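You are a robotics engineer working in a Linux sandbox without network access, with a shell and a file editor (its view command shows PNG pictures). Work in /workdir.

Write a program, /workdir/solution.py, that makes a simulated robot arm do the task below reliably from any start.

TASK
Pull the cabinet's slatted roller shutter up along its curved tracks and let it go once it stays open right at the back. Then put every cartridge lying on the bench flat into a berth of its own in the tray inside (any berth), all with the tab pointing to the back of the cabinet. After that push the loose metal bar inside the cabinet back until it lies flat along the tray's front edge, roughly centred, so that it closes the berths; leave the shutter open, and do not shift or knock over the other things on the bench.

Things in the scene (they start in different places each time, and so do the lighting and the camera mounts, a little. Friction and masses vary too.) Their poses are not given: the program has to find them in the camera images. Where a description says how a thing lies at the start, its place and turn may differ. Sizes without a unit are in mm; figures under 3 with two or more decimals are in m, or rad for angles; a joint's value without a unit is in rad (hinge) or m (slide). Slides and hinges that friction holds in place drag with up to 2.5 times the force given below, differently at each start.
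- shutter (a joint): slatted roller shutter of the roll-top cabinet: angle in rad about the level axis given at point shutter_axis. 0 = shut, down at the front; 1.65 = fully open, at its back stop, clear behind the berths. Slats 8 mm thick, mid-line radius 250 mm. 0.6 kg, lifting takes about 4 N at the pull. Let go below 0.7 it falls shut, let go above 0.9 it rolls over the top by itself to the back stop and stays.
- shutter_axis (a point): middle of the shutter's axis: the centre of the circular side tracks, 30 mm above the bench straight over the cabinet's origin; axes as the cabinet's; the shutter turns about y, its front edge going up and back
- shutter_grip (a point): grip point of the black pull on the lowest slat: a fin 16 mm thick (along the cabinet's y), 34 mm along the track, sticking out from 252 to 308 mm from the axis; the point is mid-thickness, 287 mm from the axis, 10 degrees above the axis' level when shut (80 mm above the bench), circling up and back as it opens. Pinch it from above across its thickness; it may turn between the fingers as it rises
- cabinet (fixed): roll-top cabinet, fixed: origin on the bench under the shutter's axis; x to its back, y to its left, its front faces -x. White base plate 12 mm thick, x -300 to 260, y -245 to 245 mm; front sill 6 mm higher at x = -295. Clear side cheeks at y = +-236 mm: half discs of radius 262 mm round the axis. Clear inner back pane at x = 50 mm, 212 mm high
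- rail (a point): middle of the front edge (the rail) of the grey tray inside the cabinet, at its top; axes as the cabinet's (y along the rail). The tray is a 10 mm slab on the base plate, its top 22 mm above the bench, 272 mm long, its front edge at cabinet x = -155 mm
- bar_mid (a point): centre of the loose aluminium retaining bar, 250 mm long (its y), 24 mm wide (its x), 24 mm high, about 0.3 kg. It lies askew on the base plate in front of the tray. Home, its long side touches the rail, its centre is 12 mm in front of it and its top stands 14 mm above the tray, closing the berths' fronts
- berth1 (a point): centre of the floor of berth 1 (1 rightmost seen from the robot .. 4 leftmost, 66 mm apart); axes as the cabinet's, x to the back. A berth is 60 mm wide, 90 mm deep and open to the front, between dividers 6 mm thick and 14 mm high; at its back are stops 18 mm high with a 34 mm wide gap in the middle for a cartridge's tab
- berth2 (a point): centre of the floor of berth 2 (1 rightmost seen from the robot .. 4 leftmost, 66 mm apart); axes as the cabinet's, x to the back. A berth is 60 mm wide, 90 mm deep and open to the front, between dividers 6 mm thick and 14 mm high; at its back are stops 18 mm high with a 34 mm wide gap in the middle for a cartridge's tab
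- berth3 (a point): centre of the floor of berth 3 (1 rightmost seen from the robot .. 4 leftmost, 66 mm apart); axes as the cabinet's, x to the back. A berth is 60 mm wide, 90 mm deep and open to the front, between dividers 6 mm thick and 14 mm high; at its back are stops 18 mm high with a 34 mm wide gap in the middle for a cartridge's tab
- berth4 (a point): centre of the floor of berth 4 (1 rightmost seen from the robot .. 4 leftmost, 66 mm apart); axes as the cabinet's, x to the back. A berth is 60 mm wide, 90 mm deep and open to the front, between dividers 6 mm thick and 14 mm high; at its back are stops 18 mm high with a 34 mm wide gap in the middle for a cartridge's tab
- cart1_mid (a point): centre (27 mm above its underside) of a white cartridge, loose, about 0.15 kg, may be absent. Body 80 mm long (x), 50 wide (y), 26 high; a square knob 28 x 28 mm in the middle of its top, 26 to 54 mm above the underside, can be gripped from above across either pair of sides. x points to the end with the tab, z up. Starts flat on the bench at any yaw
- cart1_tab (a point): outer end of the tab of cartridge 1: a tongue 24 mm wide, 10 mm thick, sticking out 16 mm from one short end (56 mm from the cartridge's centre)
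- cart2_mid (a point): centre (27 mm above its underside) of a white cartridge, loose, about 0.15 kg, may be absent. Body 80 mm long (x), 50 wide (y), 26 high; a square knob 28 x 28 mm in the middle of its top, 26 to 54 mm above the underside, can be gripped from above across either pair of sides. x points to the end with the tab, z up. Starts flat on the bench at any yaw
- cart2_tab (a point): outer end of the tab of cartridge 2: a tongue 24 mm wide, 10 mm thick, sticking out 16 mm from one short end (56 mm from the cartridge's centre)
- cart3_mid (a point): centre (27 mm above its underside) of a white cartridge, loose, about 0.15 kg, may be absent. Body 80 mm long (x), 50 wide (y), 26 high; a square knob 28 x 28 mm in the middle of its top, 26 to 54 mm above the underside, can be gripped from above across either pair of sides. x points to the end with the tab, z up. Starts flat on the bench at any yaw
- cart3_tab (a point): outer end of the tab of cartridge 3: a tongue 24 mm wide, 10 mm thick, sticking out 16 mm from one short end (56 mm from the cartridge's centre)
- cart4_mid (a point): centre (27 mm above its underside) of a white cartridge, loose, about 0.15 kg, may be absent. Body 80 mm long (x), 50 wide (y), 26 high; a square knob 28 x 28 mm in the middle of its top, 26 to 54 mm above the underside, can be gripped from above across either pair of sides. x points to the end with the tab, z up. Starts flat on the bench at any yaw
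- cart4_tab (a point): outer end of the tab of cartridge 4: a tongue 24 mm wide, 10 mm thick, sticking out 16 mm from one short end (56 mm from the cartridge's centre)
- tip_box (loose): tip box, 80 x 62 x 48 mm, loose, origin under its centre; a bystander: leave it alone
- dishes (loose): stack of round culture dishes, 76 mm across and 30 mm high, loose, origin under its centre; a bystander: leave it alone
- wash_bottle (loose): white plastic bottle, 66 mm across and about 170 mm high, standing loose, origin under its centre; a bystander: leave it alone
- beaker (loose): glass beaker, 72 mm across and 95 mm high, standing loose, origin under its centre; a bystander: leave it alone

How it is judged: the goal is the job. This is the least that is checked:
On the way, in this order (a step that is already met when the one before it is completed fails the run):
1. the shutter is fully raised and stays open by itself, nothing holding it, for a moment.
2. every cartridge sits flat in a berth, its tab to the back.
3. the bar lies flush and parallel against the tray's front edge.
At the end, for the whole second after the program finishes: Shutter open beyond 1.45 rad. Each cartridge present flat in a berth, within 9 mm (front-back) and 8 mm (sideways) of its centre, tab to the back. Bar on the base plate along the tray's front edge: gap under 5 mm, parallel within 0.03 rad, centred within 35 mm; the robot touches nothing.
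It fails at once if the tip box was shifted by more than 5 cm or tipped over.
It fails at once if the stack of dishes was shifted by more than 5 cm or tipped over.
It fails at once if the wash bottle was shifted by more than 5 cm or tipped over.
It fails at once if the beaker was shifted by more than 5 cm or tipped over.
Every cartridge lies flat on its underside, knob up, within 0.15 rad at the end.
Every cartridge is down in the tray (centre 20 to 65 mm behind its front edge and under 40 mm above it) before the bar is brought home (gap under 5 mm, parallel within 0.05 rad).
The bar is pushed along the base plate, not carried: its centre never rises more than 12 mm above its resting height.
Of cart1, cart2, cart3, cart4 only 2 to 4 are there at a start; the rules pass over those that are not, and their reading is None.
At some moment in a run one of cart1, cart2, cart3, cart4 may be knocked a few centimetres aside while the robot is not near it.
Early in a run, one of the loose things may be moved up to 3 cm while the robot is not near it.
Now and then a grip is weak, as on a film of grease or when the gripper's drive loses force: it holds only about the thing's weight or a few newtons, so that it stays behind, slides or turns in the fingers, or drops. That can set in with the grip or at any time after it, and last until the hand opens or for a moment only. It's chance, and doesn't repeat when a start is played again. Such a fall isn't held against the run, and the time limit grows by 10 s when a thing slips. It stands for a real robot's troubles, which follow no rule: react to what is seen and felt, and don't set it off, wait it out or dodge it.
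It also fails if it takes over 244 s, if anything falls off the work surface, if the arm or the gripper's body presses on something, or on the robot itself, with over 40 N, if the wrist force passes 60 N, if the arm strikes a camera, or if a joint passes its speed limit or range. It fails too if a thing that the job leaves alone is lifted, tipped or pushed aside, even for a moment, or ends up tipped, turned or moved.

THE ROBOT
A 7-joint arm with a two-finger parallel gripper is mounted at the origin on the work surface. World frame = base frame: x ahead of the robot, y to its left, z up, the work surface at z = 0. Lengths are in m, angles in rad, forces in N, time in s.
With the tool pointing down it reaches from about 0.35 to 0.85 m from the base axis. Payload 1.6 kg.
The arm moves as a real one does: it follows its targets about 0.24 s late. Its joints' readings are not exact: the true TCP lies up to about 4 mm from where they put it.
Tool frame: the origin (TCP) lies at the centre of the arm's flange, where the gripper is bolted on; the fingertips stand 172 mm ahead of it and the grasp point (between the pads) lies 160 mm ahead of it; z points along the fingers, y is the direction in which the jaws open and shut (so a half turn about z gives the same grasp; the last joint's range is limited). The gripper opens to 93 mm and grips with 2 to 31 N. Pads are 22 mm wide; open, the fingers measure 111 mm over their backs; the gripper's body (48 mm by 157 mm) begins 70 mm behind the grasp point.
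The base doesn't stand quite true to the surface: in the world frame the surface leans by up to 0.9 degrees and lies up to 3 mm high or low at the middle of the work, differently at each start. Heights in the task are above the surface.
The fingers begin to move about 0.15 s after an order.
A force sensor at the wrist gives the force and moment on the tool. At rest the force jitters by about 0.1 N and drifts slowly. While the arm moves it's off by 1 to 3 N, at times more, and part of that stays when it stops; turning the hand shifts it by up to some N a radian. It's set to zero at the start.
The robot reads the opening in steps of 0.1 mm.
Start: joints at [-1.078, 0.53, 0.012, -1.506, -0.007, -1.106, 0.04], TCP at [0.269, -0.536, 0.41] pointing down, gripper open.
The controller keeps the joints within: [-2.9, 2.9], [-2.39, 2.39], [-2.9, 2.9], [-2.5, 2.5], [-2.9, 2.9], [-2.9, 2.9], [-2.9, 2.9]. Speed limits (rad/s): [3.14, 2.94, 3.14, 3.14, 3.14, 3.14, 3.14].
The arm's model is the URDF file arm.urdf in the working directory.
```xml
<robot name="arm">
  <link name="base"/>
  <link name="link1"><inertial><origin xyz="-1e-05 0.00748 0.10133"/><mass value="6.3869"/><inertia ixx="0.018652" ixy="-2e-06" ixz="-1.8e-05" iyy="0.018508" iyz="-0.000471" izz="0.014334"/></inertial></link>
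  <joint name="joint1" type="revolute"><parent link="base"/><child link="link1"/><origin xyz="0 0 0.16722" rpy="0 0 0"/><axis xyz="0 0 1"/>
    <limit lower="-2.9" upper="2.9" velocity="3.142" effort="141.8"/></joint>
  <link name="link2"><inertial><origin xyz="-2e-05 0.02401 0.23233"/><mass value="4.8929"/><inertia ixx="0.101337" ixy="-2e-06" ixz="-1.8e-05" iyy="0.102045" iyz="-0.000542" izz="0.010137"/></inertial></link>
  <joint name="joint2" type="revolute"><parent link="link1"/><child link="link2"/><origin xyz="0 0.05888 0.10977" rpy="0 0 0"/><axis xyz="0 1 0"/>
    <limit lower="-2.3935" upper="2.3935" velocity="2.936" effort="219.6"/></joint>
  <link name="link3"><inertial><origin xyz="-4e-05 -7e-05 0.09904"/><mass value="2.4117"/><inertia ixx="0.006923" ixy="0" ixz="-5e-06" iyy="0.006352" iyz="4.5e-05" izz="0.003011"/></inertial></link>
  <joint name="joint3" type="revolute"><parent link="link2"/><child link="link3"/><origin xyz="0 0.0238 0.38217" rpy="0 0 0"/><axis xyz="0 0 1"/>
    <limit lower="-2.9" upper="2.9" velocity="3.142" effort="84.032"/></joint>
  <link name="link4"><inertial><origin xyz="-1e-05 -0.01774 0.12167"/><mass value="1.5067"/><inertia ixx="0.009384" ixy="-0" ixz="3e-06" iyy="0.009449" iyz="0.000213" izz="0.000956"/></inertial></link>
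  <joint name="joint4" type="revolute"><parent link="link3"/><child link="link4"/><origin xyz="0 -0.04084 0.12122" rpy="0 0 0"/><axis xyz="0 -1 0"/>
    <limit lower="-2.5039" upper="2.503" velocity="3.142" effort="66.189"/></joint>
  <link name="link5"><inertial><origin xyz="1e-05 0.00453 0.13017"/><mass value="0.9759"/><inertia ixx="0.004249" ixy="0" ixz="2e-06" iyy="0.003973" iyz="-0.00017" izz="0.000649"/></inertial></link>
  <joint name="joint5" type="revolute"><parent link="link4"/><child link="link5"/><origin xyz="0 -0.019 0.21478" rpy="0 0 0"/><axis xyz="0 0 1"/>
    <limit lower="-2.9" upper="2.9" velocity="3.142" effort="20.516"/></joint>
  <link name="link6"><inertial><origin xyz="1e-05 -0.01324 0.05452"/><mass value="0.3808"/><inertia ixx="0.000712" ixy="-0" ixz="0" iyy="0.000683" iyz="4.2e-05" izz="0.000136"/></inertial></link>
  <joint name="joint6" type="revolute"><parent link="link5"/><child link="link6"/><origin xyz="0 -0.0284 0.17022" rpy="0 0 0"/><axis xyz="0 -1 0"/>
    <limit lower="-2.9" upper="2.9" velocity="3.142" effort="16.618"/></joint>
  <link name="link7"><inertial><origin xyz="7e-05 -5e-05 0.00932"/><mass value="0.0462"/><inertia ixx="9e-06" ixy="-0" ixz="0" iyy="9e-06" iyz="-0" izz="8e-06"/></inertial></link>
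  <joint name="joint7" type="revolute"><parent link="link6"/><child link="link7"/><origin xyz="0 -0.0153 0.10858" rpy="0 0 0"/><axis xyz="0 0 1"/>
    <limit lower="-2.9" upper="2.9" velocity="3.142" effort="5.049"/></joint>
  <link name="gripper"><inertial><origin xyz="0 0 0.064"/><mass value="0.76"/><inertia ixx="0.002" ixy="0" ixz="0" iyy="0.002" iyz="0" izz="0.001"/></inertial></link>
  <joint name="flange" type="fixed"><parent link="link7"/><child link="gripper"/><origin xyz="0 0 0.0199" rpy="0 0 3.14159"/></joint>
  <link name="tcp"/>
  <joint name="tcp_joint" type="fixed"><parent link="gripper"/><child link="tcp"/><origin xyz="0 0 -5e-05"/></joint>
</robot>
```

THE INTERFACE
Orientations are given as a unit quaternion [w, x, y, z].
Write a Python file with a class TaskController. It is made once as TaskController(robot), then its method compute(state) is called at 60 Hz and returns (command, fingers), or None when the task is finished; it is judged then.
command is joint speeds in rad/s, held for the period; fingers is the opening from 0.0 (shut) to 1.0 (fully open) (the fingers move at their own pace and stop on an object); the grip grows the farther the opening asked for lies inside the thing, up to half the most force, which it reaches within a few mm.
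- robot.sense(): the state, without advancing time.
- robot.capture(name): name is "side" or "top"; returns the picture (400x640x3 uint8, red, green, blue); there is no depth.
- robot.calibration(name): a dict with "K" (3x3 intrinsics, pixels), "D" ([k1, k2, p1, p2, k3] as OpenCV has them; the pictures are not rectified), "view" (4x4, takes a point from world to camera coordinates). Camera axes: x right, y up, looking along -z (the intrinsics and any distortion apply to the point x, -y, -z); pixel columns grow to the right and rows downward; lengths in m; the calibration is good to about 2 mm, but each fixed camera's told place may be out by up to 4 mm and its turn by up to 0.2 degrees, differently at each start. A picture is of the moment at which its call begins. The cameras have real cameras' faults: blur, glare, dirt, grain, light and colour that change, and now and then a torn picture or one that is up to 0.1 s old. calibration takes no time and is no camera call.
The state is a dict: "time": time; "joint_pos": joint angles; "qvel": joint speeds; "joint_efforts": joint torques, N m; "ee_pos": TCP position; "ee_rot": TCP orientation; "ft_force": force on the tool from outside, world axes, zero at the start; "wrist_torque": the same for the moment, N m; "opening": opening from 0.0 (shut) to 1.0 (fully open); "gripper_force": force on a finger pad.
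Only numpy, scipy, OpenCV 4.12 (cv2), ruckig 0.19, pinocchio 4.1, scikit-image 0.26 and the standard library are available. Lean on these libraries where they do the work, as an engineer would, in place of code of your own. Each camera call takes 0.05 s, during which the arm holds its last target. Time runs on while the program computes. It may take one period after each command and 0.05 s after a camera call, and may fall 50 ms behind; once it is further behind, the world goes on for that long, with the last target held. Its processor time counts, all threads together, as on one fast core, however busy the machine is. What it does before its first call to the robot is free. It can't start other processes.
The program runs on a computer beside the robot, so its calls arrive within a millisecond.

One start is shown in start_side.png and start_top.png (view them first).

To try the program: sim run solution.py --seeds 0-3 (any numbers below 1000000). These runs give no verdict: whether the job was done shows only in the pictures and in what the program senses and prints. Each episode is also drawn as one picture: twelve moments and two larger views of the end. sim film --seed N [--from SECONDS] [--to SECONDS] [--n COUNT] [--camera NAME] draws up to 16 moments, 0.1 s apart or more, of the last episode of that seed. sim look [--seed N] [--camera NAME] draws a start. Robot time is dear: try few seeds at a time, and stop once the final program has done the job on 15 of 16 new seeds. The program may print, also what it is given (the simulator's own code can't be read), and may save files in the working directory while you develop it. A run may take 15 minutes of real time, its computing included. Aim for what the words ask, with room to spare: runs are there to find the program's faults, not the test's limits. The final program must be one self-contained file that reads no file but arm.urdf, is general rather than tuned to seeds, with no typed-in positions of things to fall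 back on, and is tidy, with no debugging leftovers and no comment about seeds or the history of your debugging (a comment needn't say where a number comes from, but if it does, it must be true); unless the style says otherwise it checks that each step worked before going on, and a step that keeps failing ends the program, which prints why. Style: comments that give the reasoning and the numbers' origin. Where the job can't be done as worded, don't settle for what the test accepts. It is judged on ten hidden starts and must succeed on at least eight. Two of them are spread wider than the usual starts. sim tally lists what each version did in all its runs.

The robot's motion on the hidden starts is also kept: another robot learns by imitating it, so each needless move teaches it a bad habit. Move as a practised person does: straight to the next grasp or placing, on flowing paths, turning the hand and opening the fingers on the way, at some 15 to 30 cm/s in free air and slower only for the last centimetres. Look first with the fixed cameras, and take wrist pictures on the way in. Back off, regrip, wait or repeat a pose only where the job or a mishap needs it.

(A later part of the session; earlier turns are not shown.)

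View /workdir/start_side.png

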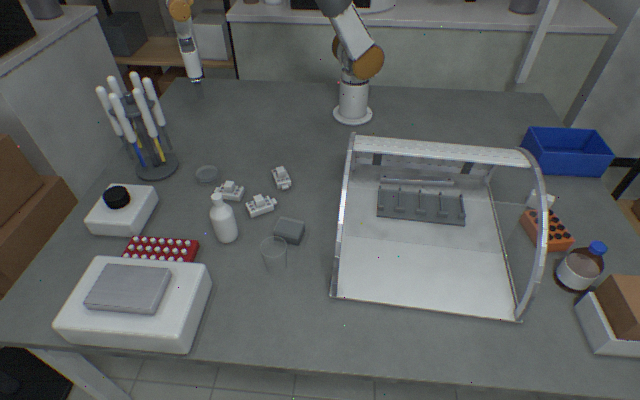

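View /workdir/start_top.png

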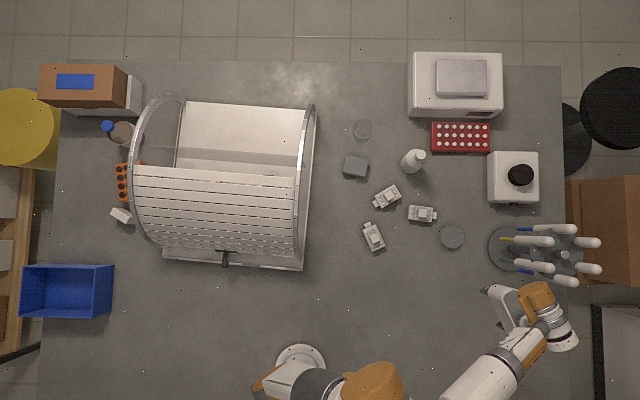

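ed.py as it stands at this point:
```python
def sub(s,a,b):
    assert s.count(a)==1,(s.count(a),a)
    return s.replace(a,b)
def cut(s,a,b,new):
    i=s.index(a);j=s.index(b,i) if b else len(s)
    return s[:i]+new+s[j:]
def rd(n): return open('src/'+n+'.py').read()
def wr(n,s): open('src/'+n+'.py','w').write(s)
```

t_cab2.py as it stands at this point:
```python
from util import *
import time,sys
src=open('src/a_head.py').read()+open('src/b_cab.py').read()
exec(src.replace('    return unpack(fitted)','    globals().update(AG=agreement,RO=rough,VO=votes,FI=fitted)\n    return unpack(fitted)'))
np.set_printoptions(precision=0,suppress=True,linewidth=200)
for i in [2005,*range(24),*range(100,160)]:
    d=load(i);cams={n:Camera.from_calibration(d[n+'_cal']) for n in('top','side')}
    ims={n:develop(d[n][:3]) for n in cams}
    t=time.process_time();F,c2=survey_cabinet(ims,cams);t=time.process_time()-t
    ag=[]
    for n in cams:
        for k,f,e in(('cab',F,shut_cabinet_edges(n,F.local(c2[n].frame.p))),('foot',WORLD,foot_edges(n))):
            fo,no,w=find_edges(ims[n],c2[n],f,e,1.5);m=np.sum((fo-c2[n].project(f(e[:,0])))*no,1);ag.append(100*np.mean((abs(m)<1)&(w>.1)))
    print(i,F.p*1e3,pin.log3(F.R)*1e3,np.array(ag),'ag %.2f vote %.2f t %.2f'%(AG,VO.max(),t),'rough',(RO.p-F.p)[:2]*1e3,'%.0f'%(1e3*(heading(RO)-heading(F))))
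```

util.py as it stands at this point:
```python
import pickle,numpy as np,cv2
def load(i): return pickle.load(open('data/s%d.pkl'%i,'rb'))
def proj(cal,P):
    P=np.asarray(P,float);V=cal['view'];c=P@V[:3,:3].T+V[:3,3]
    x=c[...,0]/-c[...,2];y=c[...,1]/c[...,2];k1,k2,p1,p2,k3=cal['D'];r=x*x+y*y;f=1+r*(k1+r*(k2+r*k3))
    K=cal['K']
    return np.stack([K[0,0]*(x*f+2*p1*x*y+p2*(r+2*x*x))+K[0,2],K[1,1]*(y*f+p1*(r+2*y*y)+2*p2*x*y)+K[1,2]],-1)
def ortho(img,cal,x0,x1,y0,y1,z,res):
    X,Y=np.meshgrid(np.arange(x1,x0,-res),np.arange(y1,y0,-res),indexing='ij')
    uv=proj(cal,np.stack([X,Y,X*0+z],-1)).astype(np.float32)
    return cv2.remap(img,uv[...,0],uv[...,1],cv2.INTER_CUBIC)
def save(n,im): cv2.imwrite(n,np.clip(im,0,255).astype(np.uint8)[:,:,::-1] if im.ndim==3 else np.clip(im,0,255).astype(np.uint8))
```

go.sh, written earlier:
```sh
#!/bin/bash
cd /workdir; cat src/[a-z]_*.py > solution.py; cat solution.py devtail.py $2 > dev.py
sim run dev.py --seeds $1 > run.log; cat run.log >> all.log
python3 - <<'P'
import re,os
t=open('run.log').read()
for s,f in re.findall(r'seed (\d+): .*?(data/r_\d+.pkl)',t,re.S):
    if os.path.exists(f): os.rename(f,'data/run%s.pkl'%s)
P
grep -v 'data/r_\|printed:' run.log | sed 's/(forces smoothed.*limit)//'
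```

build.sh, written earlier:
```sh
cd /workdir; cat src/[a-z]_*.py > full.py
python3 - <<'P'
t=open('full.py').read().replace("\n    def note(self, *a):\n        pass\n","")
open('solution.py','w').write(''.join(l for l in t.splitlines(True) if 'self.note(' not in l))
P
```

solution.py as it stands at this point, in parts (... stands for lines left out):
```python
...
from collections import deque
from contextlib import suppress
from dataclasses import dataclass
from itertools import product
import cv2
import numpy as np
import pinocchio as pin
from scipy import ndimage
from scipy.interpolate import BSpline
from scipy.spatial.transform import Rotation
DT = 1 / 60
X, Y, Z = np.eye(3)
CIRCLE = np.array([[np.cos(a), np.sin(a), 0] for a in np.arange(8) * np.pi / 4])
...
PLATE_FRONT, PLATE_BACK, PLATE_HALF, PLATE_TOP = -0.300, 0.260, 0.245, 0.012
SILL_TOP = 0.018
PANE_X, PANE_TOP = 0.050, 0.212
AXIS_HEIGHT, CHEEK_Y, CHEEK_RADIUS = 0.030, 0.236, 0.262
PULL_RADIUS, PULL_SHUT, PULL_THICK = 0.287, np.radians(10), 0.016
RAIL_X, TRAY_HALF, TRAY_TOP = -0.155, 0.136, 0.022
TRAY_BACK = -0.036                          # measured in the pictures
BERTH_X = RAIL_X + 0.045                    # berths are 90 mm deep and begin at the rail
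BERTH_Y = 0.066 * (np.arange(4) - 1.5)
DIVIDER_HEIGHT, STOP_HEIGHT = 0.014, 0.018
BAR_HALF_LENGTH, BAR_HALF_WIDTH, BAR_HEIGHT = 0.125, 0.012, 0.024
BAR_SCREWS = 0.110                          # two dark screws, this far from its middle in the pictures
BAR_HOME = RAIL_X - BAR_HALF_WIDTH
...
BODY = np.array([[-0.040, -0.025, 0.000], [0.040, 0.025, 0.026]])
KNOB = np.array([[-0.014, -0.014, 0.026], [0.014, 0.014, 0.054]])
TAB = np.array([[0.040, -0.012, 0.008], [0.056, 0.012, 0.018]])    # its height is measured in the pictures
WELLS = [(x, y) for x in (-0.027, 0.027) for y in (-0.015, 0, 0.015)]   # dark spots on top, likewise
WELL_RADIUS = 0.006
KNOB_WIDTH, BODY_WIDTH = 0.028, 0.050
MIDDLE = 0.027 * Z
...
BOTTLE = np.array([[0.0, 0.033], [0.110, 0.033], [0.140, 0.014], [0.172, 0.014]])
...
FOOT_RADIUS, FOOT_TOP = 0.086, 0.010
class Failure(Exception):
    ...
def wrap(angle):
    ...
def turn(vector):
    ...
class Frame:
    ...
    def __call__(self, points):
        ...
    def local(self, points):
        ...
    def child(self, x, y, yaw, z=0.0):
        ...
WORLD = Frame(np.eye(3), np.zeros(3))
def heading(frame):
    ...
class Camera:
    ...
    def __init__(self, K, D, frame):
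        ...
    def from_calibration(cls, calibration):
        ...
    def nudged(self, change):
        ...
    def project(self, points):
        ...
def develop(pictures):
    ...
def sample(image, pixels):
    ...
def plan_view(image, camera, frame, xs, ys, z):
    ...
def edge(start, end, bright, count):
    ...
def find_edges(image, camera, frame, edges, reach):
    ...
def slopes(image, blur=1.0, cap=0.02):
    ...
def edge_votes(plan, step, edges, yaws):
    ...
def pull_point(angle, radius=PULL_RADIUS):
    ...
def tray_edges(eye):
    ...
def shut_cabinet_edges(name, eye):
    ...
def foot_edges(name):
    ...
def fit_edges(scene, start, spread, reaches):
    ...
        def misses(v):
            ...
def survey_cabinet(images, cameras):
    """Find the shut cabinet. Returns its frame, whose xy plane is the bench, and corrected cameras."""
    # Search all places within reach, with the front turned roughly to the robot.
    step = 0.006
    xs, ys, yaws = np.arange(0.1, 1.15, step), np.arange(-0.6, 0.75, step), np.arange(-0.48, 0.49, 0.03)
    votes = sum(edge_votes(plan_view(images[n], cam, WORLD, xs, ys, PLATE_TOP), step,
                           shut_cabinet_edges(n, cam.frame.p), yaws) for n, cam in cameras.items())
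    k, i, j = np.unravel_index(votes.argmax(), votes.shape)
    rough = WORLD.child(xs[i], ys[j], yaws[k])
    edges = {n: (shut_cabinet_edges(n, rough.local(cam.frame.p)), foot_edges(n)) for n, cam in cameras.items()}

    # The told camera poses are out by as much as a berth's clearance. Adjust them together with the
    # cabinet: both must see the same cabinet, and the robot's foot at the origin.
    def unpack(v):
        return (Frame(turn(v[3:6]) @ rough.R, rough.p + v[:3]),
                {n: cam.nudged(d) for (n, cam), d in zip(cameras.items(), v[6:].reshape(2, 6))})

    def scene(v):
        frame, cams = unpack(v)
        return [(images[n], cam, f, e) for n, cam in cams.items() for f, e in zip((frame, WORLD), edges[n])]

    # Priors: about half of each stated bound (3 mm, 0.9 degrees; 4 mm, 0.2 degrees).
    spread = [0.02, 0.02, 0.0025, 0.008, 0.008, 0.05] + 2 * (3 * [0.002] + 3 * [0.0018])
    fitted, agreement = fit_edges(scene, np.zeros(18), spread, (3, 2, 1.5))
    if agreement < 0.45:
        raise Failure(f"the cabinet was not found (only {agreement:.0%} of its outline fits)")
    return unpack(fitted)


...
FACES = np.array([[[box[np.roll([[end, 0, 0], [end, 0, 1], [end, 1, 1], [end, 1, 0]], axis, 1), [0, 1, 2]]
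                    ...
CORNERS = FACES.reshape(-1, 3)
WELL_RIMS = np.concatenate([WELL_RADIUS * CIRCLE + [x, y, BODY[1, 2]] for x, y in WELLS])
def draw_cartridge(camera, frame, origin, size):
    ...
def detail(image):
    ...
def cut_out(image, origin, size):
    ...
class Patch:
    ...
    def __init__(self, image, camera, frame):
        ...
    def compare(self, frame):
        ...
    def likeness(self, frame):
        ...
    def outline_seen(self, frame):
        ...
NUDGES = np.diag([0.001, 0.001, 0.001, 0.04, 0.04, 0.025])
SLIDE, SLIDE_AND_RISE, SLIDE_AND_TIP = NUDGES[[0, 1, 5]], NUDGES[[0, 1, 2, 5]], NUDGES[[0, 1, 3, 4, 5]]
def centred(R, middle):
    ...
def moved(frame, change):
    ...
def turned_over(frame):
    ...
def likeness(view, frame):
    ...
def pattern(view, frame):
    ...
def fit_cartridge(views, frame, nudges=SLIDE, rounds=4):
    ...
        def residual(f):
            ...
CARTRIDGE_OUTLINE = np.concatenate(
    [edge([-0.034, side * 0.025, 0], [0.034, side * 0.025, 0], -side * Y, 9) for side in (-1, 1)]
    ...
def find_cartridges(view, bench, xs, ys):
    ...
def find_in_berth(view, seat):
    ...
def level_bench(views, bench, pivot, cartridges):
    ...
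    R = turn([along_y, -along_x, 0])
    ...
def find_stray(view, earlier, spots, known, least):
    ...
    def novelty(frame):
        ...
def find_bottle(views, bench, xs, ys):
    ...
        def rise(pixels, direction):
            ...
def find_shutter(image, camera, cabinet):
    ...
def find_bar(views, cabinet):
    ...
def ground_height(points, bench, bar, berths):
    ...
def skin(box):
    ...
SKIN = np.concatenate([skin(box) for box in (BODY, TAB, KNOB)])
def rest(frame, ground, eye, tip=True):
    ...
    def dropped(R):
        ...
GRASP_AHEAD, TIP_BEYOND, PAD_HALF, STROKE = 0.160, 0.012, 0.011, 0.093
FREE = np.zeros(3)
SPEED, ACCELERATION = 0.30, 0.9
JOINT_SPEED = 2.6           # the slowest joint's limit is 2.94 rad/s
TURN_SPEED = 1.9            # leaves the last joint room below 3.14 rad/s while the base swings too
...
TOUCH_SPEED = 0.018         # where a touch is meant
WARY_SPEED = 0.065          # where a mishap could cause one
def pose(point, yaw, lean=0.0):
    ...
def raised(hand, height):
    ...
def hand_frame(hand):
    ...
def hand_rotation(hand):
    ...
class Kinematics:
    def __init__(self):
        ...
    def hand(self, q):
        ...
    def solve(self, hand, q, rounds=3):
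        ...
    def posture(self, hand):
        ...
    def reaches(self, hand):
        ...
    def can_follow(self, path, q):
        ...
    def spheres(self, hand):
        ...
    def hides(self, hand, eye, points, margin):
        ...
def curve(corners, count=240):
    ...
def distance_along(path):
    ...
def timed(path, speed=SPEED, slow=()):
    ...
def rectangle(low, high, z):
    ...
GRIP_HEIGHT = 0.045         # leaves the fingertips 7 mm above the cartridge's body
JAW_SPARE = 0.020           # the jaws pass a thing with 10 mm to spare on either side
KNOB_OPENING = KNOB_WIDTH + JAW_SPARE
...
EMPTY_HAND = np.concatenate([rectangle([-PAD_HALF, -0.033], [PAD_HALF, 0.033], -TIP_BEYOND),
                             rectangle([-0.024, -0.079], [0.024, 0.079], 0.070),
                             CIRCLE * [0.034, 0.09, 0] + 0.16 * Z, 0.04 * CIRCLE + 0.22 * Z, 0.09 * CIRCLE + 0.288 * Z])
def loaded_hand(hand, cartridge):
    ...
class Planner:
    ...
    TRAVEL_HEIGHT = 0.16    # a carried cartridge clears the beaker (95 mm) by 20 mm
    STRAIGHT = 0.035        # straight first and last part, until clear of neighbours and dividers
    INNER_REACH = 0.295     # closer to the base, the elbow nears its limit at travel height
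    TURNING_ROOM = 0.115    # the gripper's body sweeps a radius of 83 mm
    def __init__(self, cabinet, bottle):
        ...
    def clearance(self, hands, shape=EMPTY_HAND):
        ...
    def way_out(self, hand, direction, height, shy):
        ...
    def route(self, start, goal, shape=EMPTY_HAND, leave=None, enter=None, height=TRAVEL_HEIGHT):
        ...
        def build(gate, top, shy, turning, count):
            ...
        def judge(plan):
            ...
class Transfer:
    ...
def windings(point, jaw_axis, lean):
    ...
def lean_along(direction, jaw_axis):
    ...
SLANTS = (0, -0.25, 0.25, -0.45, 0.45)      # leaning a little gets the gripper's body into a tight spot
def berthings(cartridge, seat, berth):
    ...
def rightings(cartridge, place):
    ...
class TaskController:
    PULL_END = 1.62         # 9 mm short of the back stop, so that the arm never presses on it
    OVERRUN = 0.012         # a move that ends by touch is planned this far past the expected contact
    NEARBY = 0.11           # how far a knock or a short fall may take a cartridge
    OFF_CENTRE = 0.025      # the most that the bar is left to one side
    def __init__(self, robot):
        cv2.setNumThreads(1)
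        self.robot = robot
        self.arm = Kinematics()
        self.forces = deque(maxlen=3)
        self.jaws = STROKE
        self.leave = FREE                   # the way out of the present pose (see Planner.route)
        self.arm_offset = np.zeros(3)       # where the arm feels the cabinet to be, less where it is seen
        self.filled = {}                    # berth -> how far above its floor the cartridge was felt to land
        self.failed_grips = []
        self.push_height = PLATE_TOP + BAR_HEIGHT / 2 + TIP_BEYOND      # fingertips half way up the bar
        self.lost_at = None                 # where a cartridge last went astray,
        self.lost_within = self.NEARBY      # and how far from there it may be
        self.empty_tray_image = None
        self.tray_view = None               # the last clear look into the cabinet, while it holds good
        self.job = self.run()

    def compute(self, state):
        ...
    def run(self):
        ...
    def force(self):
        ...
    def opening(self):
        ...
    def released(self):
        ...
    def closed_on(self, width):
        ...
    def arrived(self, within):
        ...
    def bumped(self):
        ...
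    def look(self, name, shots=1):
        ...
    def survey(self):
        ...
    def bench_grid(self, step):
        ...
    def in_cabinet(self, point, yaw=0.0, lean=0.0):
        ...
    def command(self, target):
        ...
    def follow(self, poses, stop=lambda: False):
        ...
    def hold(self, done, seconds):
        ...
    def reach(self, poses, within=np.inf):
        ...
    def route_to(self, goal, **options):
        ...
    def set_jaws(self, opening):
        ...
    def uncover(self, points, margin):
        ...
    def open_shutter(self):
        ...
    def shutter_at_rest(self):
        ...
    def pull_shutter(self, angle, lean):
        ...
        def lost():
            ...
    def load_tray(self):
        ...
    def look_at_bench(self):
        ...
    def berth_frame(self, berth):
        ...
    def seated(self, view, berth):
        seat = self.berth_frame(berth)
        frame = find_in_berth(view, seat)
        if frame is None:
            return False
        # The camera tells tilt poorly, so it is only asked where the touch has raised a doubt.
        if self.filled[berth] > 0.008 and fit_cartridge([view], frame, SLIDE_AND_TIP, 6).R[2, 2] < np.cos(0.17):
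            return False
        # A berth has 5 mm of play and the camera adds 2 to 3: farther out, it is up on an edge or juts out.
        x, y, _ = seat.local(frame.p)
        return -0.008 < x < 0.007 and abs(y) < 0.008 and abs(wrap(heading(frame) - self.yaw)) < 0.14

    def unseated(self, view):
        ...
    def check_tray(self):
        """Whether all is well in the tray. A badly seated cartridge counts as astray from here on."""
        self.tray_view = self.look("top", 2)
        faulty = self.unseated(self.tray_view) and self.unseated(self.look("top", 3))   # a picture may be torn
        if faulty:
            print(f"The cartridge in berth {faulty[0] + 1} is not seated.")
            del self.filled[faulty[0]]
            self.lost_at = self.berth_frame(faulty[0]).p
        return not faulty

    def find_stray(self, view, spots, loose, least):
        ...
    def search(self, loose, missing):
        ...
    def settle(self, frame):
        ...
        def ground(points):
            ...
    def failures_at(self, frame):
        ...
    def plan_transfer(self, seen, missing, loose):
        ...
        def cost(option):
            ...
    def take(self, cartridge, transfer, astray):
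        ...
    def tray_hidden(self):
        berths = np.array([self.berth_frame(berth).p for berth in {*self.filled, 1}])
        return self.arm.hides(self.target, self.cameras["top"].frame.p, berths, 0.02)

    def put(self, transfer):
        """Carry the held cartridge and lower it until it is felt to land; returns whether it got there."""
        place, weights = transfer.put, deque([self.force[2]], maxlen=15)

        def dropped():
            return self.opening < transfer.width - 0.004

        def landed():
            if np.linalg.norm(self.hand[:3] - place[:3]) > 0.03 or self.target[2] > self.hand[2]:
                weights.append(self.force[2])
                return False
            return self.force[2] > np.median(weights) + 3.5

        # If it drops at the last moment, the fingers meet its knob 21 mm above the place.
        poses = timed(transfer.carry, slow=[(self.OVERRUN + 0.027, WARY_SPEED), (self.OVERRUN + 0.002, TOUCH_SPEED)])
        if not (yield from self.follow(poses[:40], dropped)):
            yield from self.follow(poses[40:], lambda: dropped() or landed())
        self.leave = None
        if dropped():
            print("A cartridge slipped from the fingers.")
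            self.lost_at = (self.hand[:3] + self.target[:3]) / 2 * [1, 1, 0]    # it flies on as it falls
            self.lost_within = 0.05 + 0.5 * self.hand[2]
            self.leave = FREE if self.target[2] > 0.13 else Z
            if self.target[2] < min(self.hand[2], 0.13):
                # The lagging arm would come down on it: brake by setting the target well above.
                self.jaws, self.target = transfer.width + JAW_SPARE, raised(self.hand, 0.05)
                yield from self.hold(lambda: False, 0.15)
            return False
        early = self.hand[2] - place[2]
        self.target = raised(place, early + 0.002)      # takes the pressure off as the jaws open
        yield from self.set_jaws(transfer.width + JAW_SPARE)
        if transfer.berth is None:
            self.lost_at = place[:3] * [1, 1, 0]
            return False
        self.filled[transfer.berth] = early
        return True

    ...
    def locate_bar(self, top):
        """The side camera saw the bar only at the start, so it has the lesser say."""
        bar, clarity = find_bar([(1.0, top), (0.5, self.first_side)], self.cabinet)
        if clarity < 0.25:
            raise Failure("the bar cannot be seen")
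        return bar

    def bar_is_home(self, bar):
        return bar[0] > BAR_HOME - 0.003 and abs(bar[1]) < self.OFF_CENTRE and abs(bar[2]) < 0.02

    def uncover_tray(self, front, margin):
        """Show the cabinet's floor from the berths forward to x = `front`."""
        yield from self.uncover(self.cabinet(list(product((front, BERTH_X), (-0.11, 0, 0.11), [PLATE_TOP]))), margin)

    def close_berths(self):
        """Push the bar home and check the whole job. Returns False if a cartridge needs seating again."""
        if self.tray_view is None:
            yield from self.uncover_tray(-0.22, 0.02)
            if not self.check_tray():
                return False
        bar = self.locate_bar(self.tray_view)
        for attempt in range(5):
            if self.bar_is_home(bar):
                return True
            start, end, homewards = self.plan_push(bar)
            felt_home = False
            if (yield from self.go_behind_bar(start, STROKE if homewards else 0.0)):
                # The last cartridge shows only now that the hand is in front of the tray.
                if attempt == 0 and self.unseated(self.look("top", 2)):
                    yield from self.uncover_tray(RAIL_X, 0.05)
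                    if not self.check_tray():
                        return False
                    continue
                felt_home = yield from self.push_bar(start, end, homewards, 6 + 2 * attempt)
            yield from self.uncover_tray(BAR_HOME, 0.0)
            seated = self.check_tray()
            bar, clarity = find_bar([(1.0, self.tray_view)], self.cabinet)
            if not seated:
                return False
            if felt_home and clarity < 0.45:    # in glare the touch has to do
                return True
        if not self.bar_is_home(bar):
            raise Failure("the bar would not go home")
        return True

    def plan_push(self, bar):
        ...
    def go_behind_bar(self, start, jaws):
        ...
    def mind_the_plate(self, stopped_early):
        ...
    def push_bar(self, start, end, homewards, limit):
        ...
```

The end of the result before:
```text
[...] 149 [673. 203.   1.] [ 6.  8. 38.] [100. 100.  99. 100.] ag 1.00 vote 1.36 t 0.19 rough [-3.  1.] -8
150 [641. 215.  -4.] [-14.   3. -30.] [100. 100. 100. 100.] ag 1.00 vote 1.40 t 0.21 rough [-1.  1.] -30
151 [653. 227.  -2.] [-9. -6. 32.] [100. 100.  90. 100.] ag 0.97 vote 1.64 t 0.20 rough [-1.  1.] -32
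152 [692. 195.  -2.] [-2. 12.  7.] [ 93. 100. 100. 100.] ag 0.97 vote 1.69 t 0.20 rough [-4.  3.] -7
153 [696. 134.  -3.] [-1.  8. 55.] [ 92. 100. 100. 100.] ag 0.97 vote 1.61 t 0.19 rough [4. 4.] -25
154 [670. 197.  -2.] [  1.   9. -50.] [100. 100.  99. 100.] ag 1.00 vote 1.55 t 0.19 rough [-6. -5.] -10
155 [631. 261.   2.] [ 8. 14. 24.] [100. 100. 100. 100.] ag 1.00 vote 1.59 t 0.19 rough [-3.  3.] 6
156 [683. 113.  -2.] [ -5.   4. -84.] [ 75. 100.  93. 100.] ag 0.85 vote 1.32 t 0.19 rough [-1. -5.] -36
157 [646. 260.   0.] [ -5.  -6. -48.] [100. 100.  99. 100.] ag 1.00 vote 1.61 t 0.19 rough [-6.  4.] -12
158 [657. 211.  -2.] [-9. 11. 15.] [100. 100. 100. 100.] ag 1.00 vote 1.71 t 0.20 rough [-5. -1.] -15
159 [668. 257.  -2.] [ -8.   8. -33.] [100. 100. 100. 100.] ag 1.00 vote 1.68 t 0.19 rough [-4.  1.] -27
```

```bash
cd /workdir && python3 - <<'P'
from ed import *
s=rd('b_cab')
s=sub(s,'''    fitted, agreement = fit_edges(scene, np.zeros(18), spread, (3, 2, 1.5))
    if agreement < 0.45:
''','''    # The search may be two steps out in yaw, and the fit then settles on only some of the edges. A true
    # fit was measured to agree in 9 points of 10 or more; short of that, the neighbouring yaws are tried.
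    fitted, agreement = None, 0.0
    for yaw in (0, 0.03, -0.03, 0.06, -0.06, 0.09, -0.09):
        trial = fit_edges(scene, yaw * np.eye(18)[5], spread, (3, 3, 2, 1.5))
        fitted, agreement = max((fitted, agreement), trial, key=lambda fit: fit[1])
        if agreement > 0.95:
            break
    if agreement < 0.55:
''')
wr('b_cab',s)
P
python3 t_cab2.py > cab_new.txt; python3 - <<'P'
import re,numpy as np
for a,b in zip(open('/workdir/cab_old.txt'),open('/workdir/cab_new.txt')):
    A,B=[np.array(re.findall(r'-?\d+\.?\d*',l),float) for l in (a,b)]
    if abs(A-B)[1:4].max()>1 or abs(A-B)[4:7].max()>2 or B[11]<.955: print(a,b)
P
```

```text
2005 [675. 208.  -0.] [ 5. -3. 24.] [ 52. 100.  77. 100.] ag 0.73 vote 1.14 t 0.23 rough [-5.  2.] -24
 2005 [680. 210.   2.] [10. -1. 66.] [100. 100.  99. 100.] ag 0.99 vote 1.14 t 0.30 rough [-10.   0.] -66

3 [690. 199.   1.] [-3. -4. 14.] [ 94. 100.  90.  96.] ag 0.94 vote 1.69 t 0.16 rough [-2. -1.] -14
 3 [690. 199.   1.] [-3. -4. 15.] [ 94. 100.  90.  96.] ag 0.94 vote 1.69 t 0.37 rough [-2. -1.] -15

111 [651. 232.  -2.] [-6.  8. -5.] [ 57. 100.  85. 100.] ag 0.76 vote 1.35 t 0.22 rough [-5. -4.] -25
 111 [654. 233.  -0.] [-4.  6. 22.] [ 99. 100. 100. 100.] ag 0.98 vote 1.35 t 0.22 rough [-8. -5.] -52

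114 [674. 163.  -1.] [-3.  2. 33.] [ 92. 100.  93. 100.] ag 0.94 vote 1.48 t 0.21 rough [-4. -1.] -33
 114 [674. 163.  -1.] [-3.  2. 33.] [ 92. 100.  93. 100.] ag 0.94 vote 1.48 t 0.38 rough [-4. -1.] -33

117 [704. 163.   2.] [  7.  10. -23.] [ 96. 100.  91. 100.] ag 0.95 vote 1.53 t 0.19 rough [-4. -1.] -7
 117 [704. 162.   2.] [  7.   9. -22.] [ 96. 100.  91. 100.] ag 0.95 vote 1.53 t 0.38 rough [-4. -0.] -8

146 [715. 104.  -1.] [ -6.  10. -30.] [ 87. 100.  94. 100.] ag 0.90 vote 1.46 t 0.22 rough [-3. -2.] -30
 146 [715. 105.  -0.] [ -3.  10. -30.] [ 92. 100.  94. 100.] ag 0.94 vote 1.46 t 0.36 rough [-3. -3.] -30

148 [718. 135.   2.] [ 8. 12. 28.] [ 92. 100.  85. 100.] ag 0.92 vote 1.43 t 0.20 rough [-0. -3.] 2
 148 [718. 135.   2.] [ 7. 12. 28.] [ 93. 100.  84. 100.] ag 0.92 vote 1.43 t 0.33 rough [-0. -3.] 2

156 [683. 113.  -2.] [ -5.   4. -84.] [ 75. 100.  93. 100.] ag 0.85 vote 1.32 t 0.19 rough [-1. -5.] -36
 156 [685. 116.  -2.] [ -5.   4. -71.] [ 93. 100.  93. 100.] ag 0.95 vote 1.32 t 0.37 rough [-3. -8.] -49
```

```bash
cd /workdir && bash build.sh && cat > t_perch.py <<'P'
import glob
from util import *
from solution import *
np.set_printoptions(precision=2,suppress=True,linewidth=200)
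D=sum([pickle.load(open(f,'rb')) for f in sorted(glob.glob('keep/ds*.pkl'))],[])
g=load(2005);F,c=survey_cabinet({n:develop(g[n][:3]) for n in('top','side')},{n:Camera.from_calibration(g[n+'_cal']) for n in('top','side')});k=c['top']
d=pickle.load(open('keep/run2005.pkl','rb'))
pic=lambda t0:develop([p for t,n,p in d['pics'] if n=='top' and abs(t-t0)<.1][-2:])
for t0 in (17.7,33.4,57.5,77.3): D.append(('x2005',t0,pic(t0),(F.R,F.p),(k.K,k.D,k.frame.R,k.frame.p),[0,1,2]))
d=pickle.load(open('keep/run1012.pkl','rb'));D.append(('x1012',48.6,pic(48.6),d['cab'],d['cams']['top'],[1]))
R=[]
for s,t,im,cab,k,bs in D:
    F=Frame(*cab);v=(im,Camera(k[0],k[1],Frame(k[2],k[3])))
    for b in bs:
        seat=F.child(BERTH_X,BERTH_Y[b],0,TRAY_TOP);f=find_in_berth(v,seat)
        if f is None:continue
        L=[likeness(v,fit_cartridge([v],moved(f,np.r_[0,0,0,f.R@w]),SLIDE,5))-likeness(v,f) for w in (-.28*X,.28*X,-.22*Y)]
        if s[0]=='x':print(s,t,b,seat.local(f.p)[:2]*1e3,np.array(L),fit_cartridge([v],f,SLIDE_AND_TIP,6).R[2])
        else:R.append(L)
print(np.percentile(R,[5,50,75,90,97,100],axis=0))
P
python3 t_perch.py; grep -h ' put ' all.log | awk -F'[][]' '{split($2,a," ");print int(a[3])}' | sort -n | uniq -c | tr '\n' ';'
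```

```text
x2005 17.7 2 [-5.28 -3.33] [ 0.1  -0.03 -0.07] [0.03 0.15 0.99]
x2005 33.4 0 [-4.42 -4.69] [-0.17 -0.01 -0.04] [0.05 0.01 1.  ]
x2005 33.4 1 [-4.44 -2.98] [-0.07  0.   -0.03] [0.11 0.11 0.99]
x2005 33.4 2 [-5.48 -3.45] [ 0.02  0.07 -0.04] [0.04 0.26 0.97]
x2005 57.5 0 [-4.25 -4.56] [-0.16 -0.02 -0.04] [0.04 0.03 1.  ]
x2005 57.5 1 [-2.99 -2.15] [ 0.03 -0.02 -0.05] [ 0.07 -0.14  0.99]
x2005 57.5 2 [-4.91  2.34] [-0.25  0.09 -0.04] [-0.02  0.21  0.98]
x2005 77.3 0 [-4.29 -4.66] [-0.16 -0.02 -0.04] [0.05 0.03 1.  ]
x2005 77.3 1 [-2.76 -2.28] [ 0.06  0.02 -0.01] [ 0.03 -0.22  0.98]
x2005 77.3 2 [-6.4   1.69] [-0.24  0.1  -0.04] [0.04 0.24 0.97]
x1012 48.6 1 [ 1.34 10.57] [-0.19  0.14  0.01] [0.06 0.3  0.95]
[[-0.23 -0.13 -0.08]
 [-0.15 -0.01 -0.05]
 [-0.12  0.02 -0.04]
 [-0.08  0.06 -0.02]
 [-0.04  0.09 -0.01]
 [ 0.02  0.12  0.07]]
      1 -3;     12 -1;     41 0;     24 1;     15 2;     19 3;      7 4;      4 5;      5 6;      1 7;      1 12;      2 13;      1 14;      1 15;      2 17;      2 18;      1 19;
```

```bash
cd /workdir && python3 - <<'P'
from ed import *
s=rd('f_job')
s=cut(s,'        # The camera tells tilt poorly','        # A berth has 5 mm of play','')
s=sub(s,'self.filled = {}                    # berth -> how far above its floor the cartridge was felt to land','self.filled = set()                 # berths')
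s=sub(s,'del self.filled[faulty[0]]','self.filled.remove(faulty[0])')
s=sub(s,'{*self.filled, 1}','self.filled | {1}')
s=sub(s,'''        if transfer.berth is None:
            self.lost_at = place[:3] * [1, 1, 0]
            return False
        self.filled[transfer.berth] = early
''','''        # The camera hardly shows a cartridge perched on a divider (14 mm), but the touch does: landings on
        # the floor were measured to come under 8 mm early.
        perched = transfer.berth is not None and early > 0.010
        if perched:
            print(f"The cartridge landed too high in berth {transfer.berth + 1}.")
        if perched or transfer.berth is None:
            self.lost_at = place[:3] * [1, 1, 0]
            return False
        self.filled.add(transfer.berth)
''')
s=sub(s,'''    def bar_is_home(self, bar):
        return bar[0] > BAR_HOME - 0.003 and''','''    def bar_is_home(self, bar, gap=0.003):
        return bar[0] > BAR_HOME - gap and''')
s=sub(s,'''            if felt_home and clarity < 0.45:    # in glare the touch has to do
''','''            # Once it is felt to stop at the rail, the picture may be a pixel (3 mm) out, or lost in glare.
            if felt_home and (self.bar_is_home(bar, 0.006) or clarity < 0.45):
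''')
wr('f_job',s)
P
cat > inject7.py <<'P'

_D=TaskController
class TaskController(_D):
    n=0
    def put(s,tr):
        s.n+=1
        if s.n in (1,3):
            d=np.r_[s.cabinet.R[:,1]*(.009 if s.n==1 else -.009),0,0];print('INJECT sideways error')
            tr.put=tr.put+d;tr.carry=tr.carry+np.clip(np.linspace(-.3,1.3,len(tr.carry)),0,1)[:,None]*d
        return (yield from super().put(tr))
P
./go.sh 2005,2007 | grep -v 'drawn\|loose\|plan' | cut -c1-130;  ./go.sh 111,156 inject7.py | grep -v 'drawn\|loose' | cut -c1-130
```

```text
seed 2005: ran (38.16 s, 0.69 s of it while the program computed)
  peaks : {'wrist_N': 18.33, 'joint_speed': 0.42}
    0.0 survey [0.68 0.21 0.  ] 0.07 3 [-2.68 -2.18 -2.17]
    14.8 put [ 0.84  0.1  -4.08] [-0.33 -0.81  2.98]
    18.2 berth 2 -3.58 2.40 0.02 0.59
    21.7 put [ 0.58 -0.22  1.11] [-1.18 -0.53  3.56]
    The cartridge has moved.
    26.0 settle [ 527.27 -253.26   -4.2 ] [0.01 0.01 1.  ] 0.66 [(array([0.01, 0.01, 1.  ]), 0.66), (array([0.01, 0.01, 1.  ]), 0.
    32.2 put [ 0.62 -0.13  0.09] [-0.81 -0.66  2.82]
    32.2 bar [-215.5    3.5   40. ] 0.77
    34.1 berth 0 -3.45 -1.40 -0.00 0.61
    34.1 berth 1 -2.50 -0.56 -0.01 0.62
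    34.1 berth 2 -3.35 3.52 0.01 0.62
    35.8 push True -2.15 [-6.58  1.33  5.1 ]
    36.7 berth 0 -3.10 -1.55 -0.00 0.54
    36.7 berth 1 -2.36 -1.09 0.00 0.53
    36.7 berth 2 -3.07 3.39 0.01 0.56
    36.7 bar after [-167.5    0.5    0. ] 0.88 True
    Done: 3 cartridges are berthed, the bar is home and the shutter is open.
seed 2007: ran (32.06 s, 0.53 s of it while the program computed)
  peaks : {'wrist_N': 19.93, 'joint_speed': 0.47}
    0.0 survey [0.7  0.14 0.  ] 0.03 2 [-2.77 -2.36]
    A cartridge slipped from the fingers.
    10.9 drop [-248.2  -419.95   64.78]
    12.5 settle [ 460.15 -279.9    -0.65] [-0. -0.  1.] 0.70 [(array([-0., -0.,  1.]), 0.7), (array([-0., -0.,  1.]), 0.7), (array
    18.3 put [ 0.19 -0.34  2.83] [-1.57 -1.01  6.73]
    22.2 berth 1 -0.53 -1.92 0.00 0.61
    26.2 put [ 0.25 -0.2   1.29] [-1.31 -0.38  3.66]
    26.3 bar [-215.5    5.   -80. ] 0.70
    28.1 berth 0 0.13 -1.21 -0.01 0.59
    28.1 berth 1 -0.23 -2.40 -0.00 0.59
    29.8 push True -0.11 [-6.24  2.04  5.55]
    30.7 berth 0 -0.63 -1.78 -0.00 0.62
    30.7 berth 1 -0.51 -2.25 -0.00 0.53
    30.7 bar after [-170.5   -1.     0. ] 0.81 True
    Done: 2 cartridges are berthed, the bar is home and the shutter is open.
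2 run
seed 111: ran (53.93 s, 2.33 s of it while the program computed)
  peaks : {'wrist_N': 27.41, 'joint_speed': 0.74}
    0.0 survey [ 0.65  0.23 -0.  ] 0.02 3 [-1.52 -1.75 -1.85]
    7.0 plan [ 0.46 -0.14  0.05  0.2   0.  ] [0.54 0.26 0.07 0.02 0.  ] 2 0.38
    INJECT sideways error
    13.9 put [ 0.6  -0.38 13.35] [-1.02 -1.14  4.25]
    The cartridge landed too high in berth 3.
    15.4 pattern 0.20
    15.4 bar [-211.  -16.   96.] 0.84
    15.4 settle [545.21 264.76  26.62] [-0.08  0.06  1.  ] 0.34 [(array([-0.,  0.,  1.]), 0.36), (array([0.01, 0.  , 1.  ]), 0.35)
    15.4 plan [0.54 0.27 0.07 0.01 0.  ] [0.54 0.26 0.07 3.16 0.  ] 2 4.39
    The fingers did not close squarely on the cartridge.
    20.0 pattern 0.12
    20.0 bar [-211.  -16.   96.] 0.84
    20.0 settle [541.68 266.06  26.65] [-0.07  0.08  0.99] 0.52 [(array([-0., -0.,  1.]), 0.49), (array([-0., -0.,  1.]), 0.48), (
    20.0 plan [0.54 0.26 0.07 1.6  0.  ] [0.54 0.26 0.07 1.59 0.  ] 2 5.85
    24.8 put [0.26 0.14 3.54] [-1.34  0.45  3.22]
    24.8 plan [ 0.46 -0.33  0.05 -0.29  0.  ] [0.54 0.2  0.07 3.16 0.  ] 1 6.32
    28.7 berth 2 -0.83 0.28 0.00 0.54
    INJECT sideways error
    32.7 put [ 1.15 -0.1  11.55] [-0.15  0.17  2.66]
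    The cartridge landed too high in berth 2.
    34.2 pattern 0.16
    34.2 bar [-211.  -16.   96.] 0.80
    34.2 settle [548.42 191.04  34.19] [0.11 0.06 0.99] 0.38 [(array([-0.  , -0.33,  0.95]), 0.47), (array([-0.02,  0.22,  0.98]),
    34.2 plan [ 0.55  0.2   0.07  1.59 -0.37] [0.54 0.2  0.07 1.59 0.  ] 1 6.10
    39.4 put [0.42 0.24 2.66] [-1.98  1.24  7.7 ]
    39.4 plan [ 0.59 -0.4   0.05  0.44  0.  ] [0.55 0.13 0.07 3.16 0.  ] 0 4.82
    43.4 berth 1 -0.66 -0.15 -0.01 0.47
    43.4 berth 2 -0.14 0.67 0.02 0.50
    48.1 put [ 0.7   0.16 -2.28] [-0.52  0.72  4.39]
    48.1 bar [-211.   -17.5   96. ] 0.83
    49.9 berth 0 0.11 0.13 -0.01 0.55
    49.9 berth 1 -0.68 0.46 -0.01 0.47
    49.9 berth 2 -0.20 0.87 0.01 0.52
    51.5 push True -0.26 [-7.18  1.14  6.26]
    52.4 berth 0 0.28 0.63 -0.02 0.53
    52.4 berth 1 0.19 0.85 -0.04 0.48
    52.4 berth 2 -0.60 1.01 0.01 0.50
    52.4 bar after [-167.5   -5.5  -16. ] 0.87 True
    Done: 3 cartridges are berthed, the bar is home and the shutter is open.
seed 156: ran (44.53 s, 2.1 s of it while the program computed)
  peaks : {'wrist_N': 29.98, 'joint_speed': 0.68}
    0.0 survey [ 0.68  0.12 -0.  ] -0.07 2 [0.47 0.37]
    6.7 plan [ 0.49 -0.29  0.05 -2.09  0.  ] [ 0.57  0.09  0.07 -0.07  0.  ] 1 4.06
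    INJECT sideways error
    13.8 put [ 0.37 -0.74 14.17] [0.44 0.   2.26]
    The cartridge landed too high in berth 2.
    15.4 pattern 0.16
    15.4 bar [-215.5    9.5   40. ] 0.46
    15.4 settle [574.7  101.83  29.11] [0.02 0.26 0.97] 0.76 [(array([-0.01,  0.31,  0.95]), 0.75), (array([-0.01,  0.31,  0.95]),
    15.4 plan [ 0.57  0.09  0.07 -0.08  0.  ] [ 0.57  0.09  0.07 -0.07  0.  ] 1 4.93
    19.7 put [0.31 0.1  9.38] [-0.82  1.68  7.45]
    19.7 plan [ 0.62 -0.23  0.05  0.78  0.  ] [ 0.57  0.03  0.07 -0.07  0.  ] 0 1.70
    23.1 berth 1 -1.08 -1.12 -0.01 0.65
    INJECT sideways error
    26.8 put [ 0.83 -0.09 13.63] [-0.93  0.93  2.84]
    The cartridge landed too high in berth 1.
    28.5 pattern 0.13
    28.5 bar [-212.5    9.5   40. ] 0.53
    28.5 settle [567.99  18.11  34.33] [ 0.06 -0.07  1.  ] 0.57 [(array([-0.  , -0.32,  0.95]), 0.44), (array([-0.01,  0.01,  1.  
    28.5 plan [ 0.57  0.02  0.07 -0.09  0.  ] [ 0.57  0.03  0.07 -0.07  0.  ] 0 0.48
    The hand met something on its way.
    32.4 pattern 0.13
    32.4 bar [-212.5   11.    40. ] 0.55
    32.4 settle [566.49  17.45  34.13] [ 0.03 -0.09  1.  ] 0.55 [(array([-0.  , -0.32,  0.95]), 0.45), (array([-0.  ,  0.04,  1.  
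    32.4 plan [0.57 0.02 0.07 1.49 0.  ] [0.57 0.03 0.07 1.5  0.  ] 0 6.05
    37.0 put [-0.11 -0.29  4.94] [-0.98 -0.87  4.95]
    38.7 berth 0 -1.94 -4.02 -0.02 0.53
    38.7 berth 1 -1.11 -1.16 -0.01 0.61
    38.7 bar [-212.5    9.5   40. ] 0.57
    40.5 berth 0 -2.02 -4.04 -0.02 0.55
    40.5 berth 1 -1.24 -1.20 -0.01 0.62
    42.1 push True -0.39 [-6.17  2.16  4.64]
    43.0 berth 0 -2.07 -4.09 -0.02 0.53
    43.0 berth 1 -0.43 -1.09 -0.02 0.58
    43.0 bar after [-167.5    2.     0. ] 0.72 True
    Done: 2 cartridges are berthed, the bar is home and the shutter is open.
2 run
```

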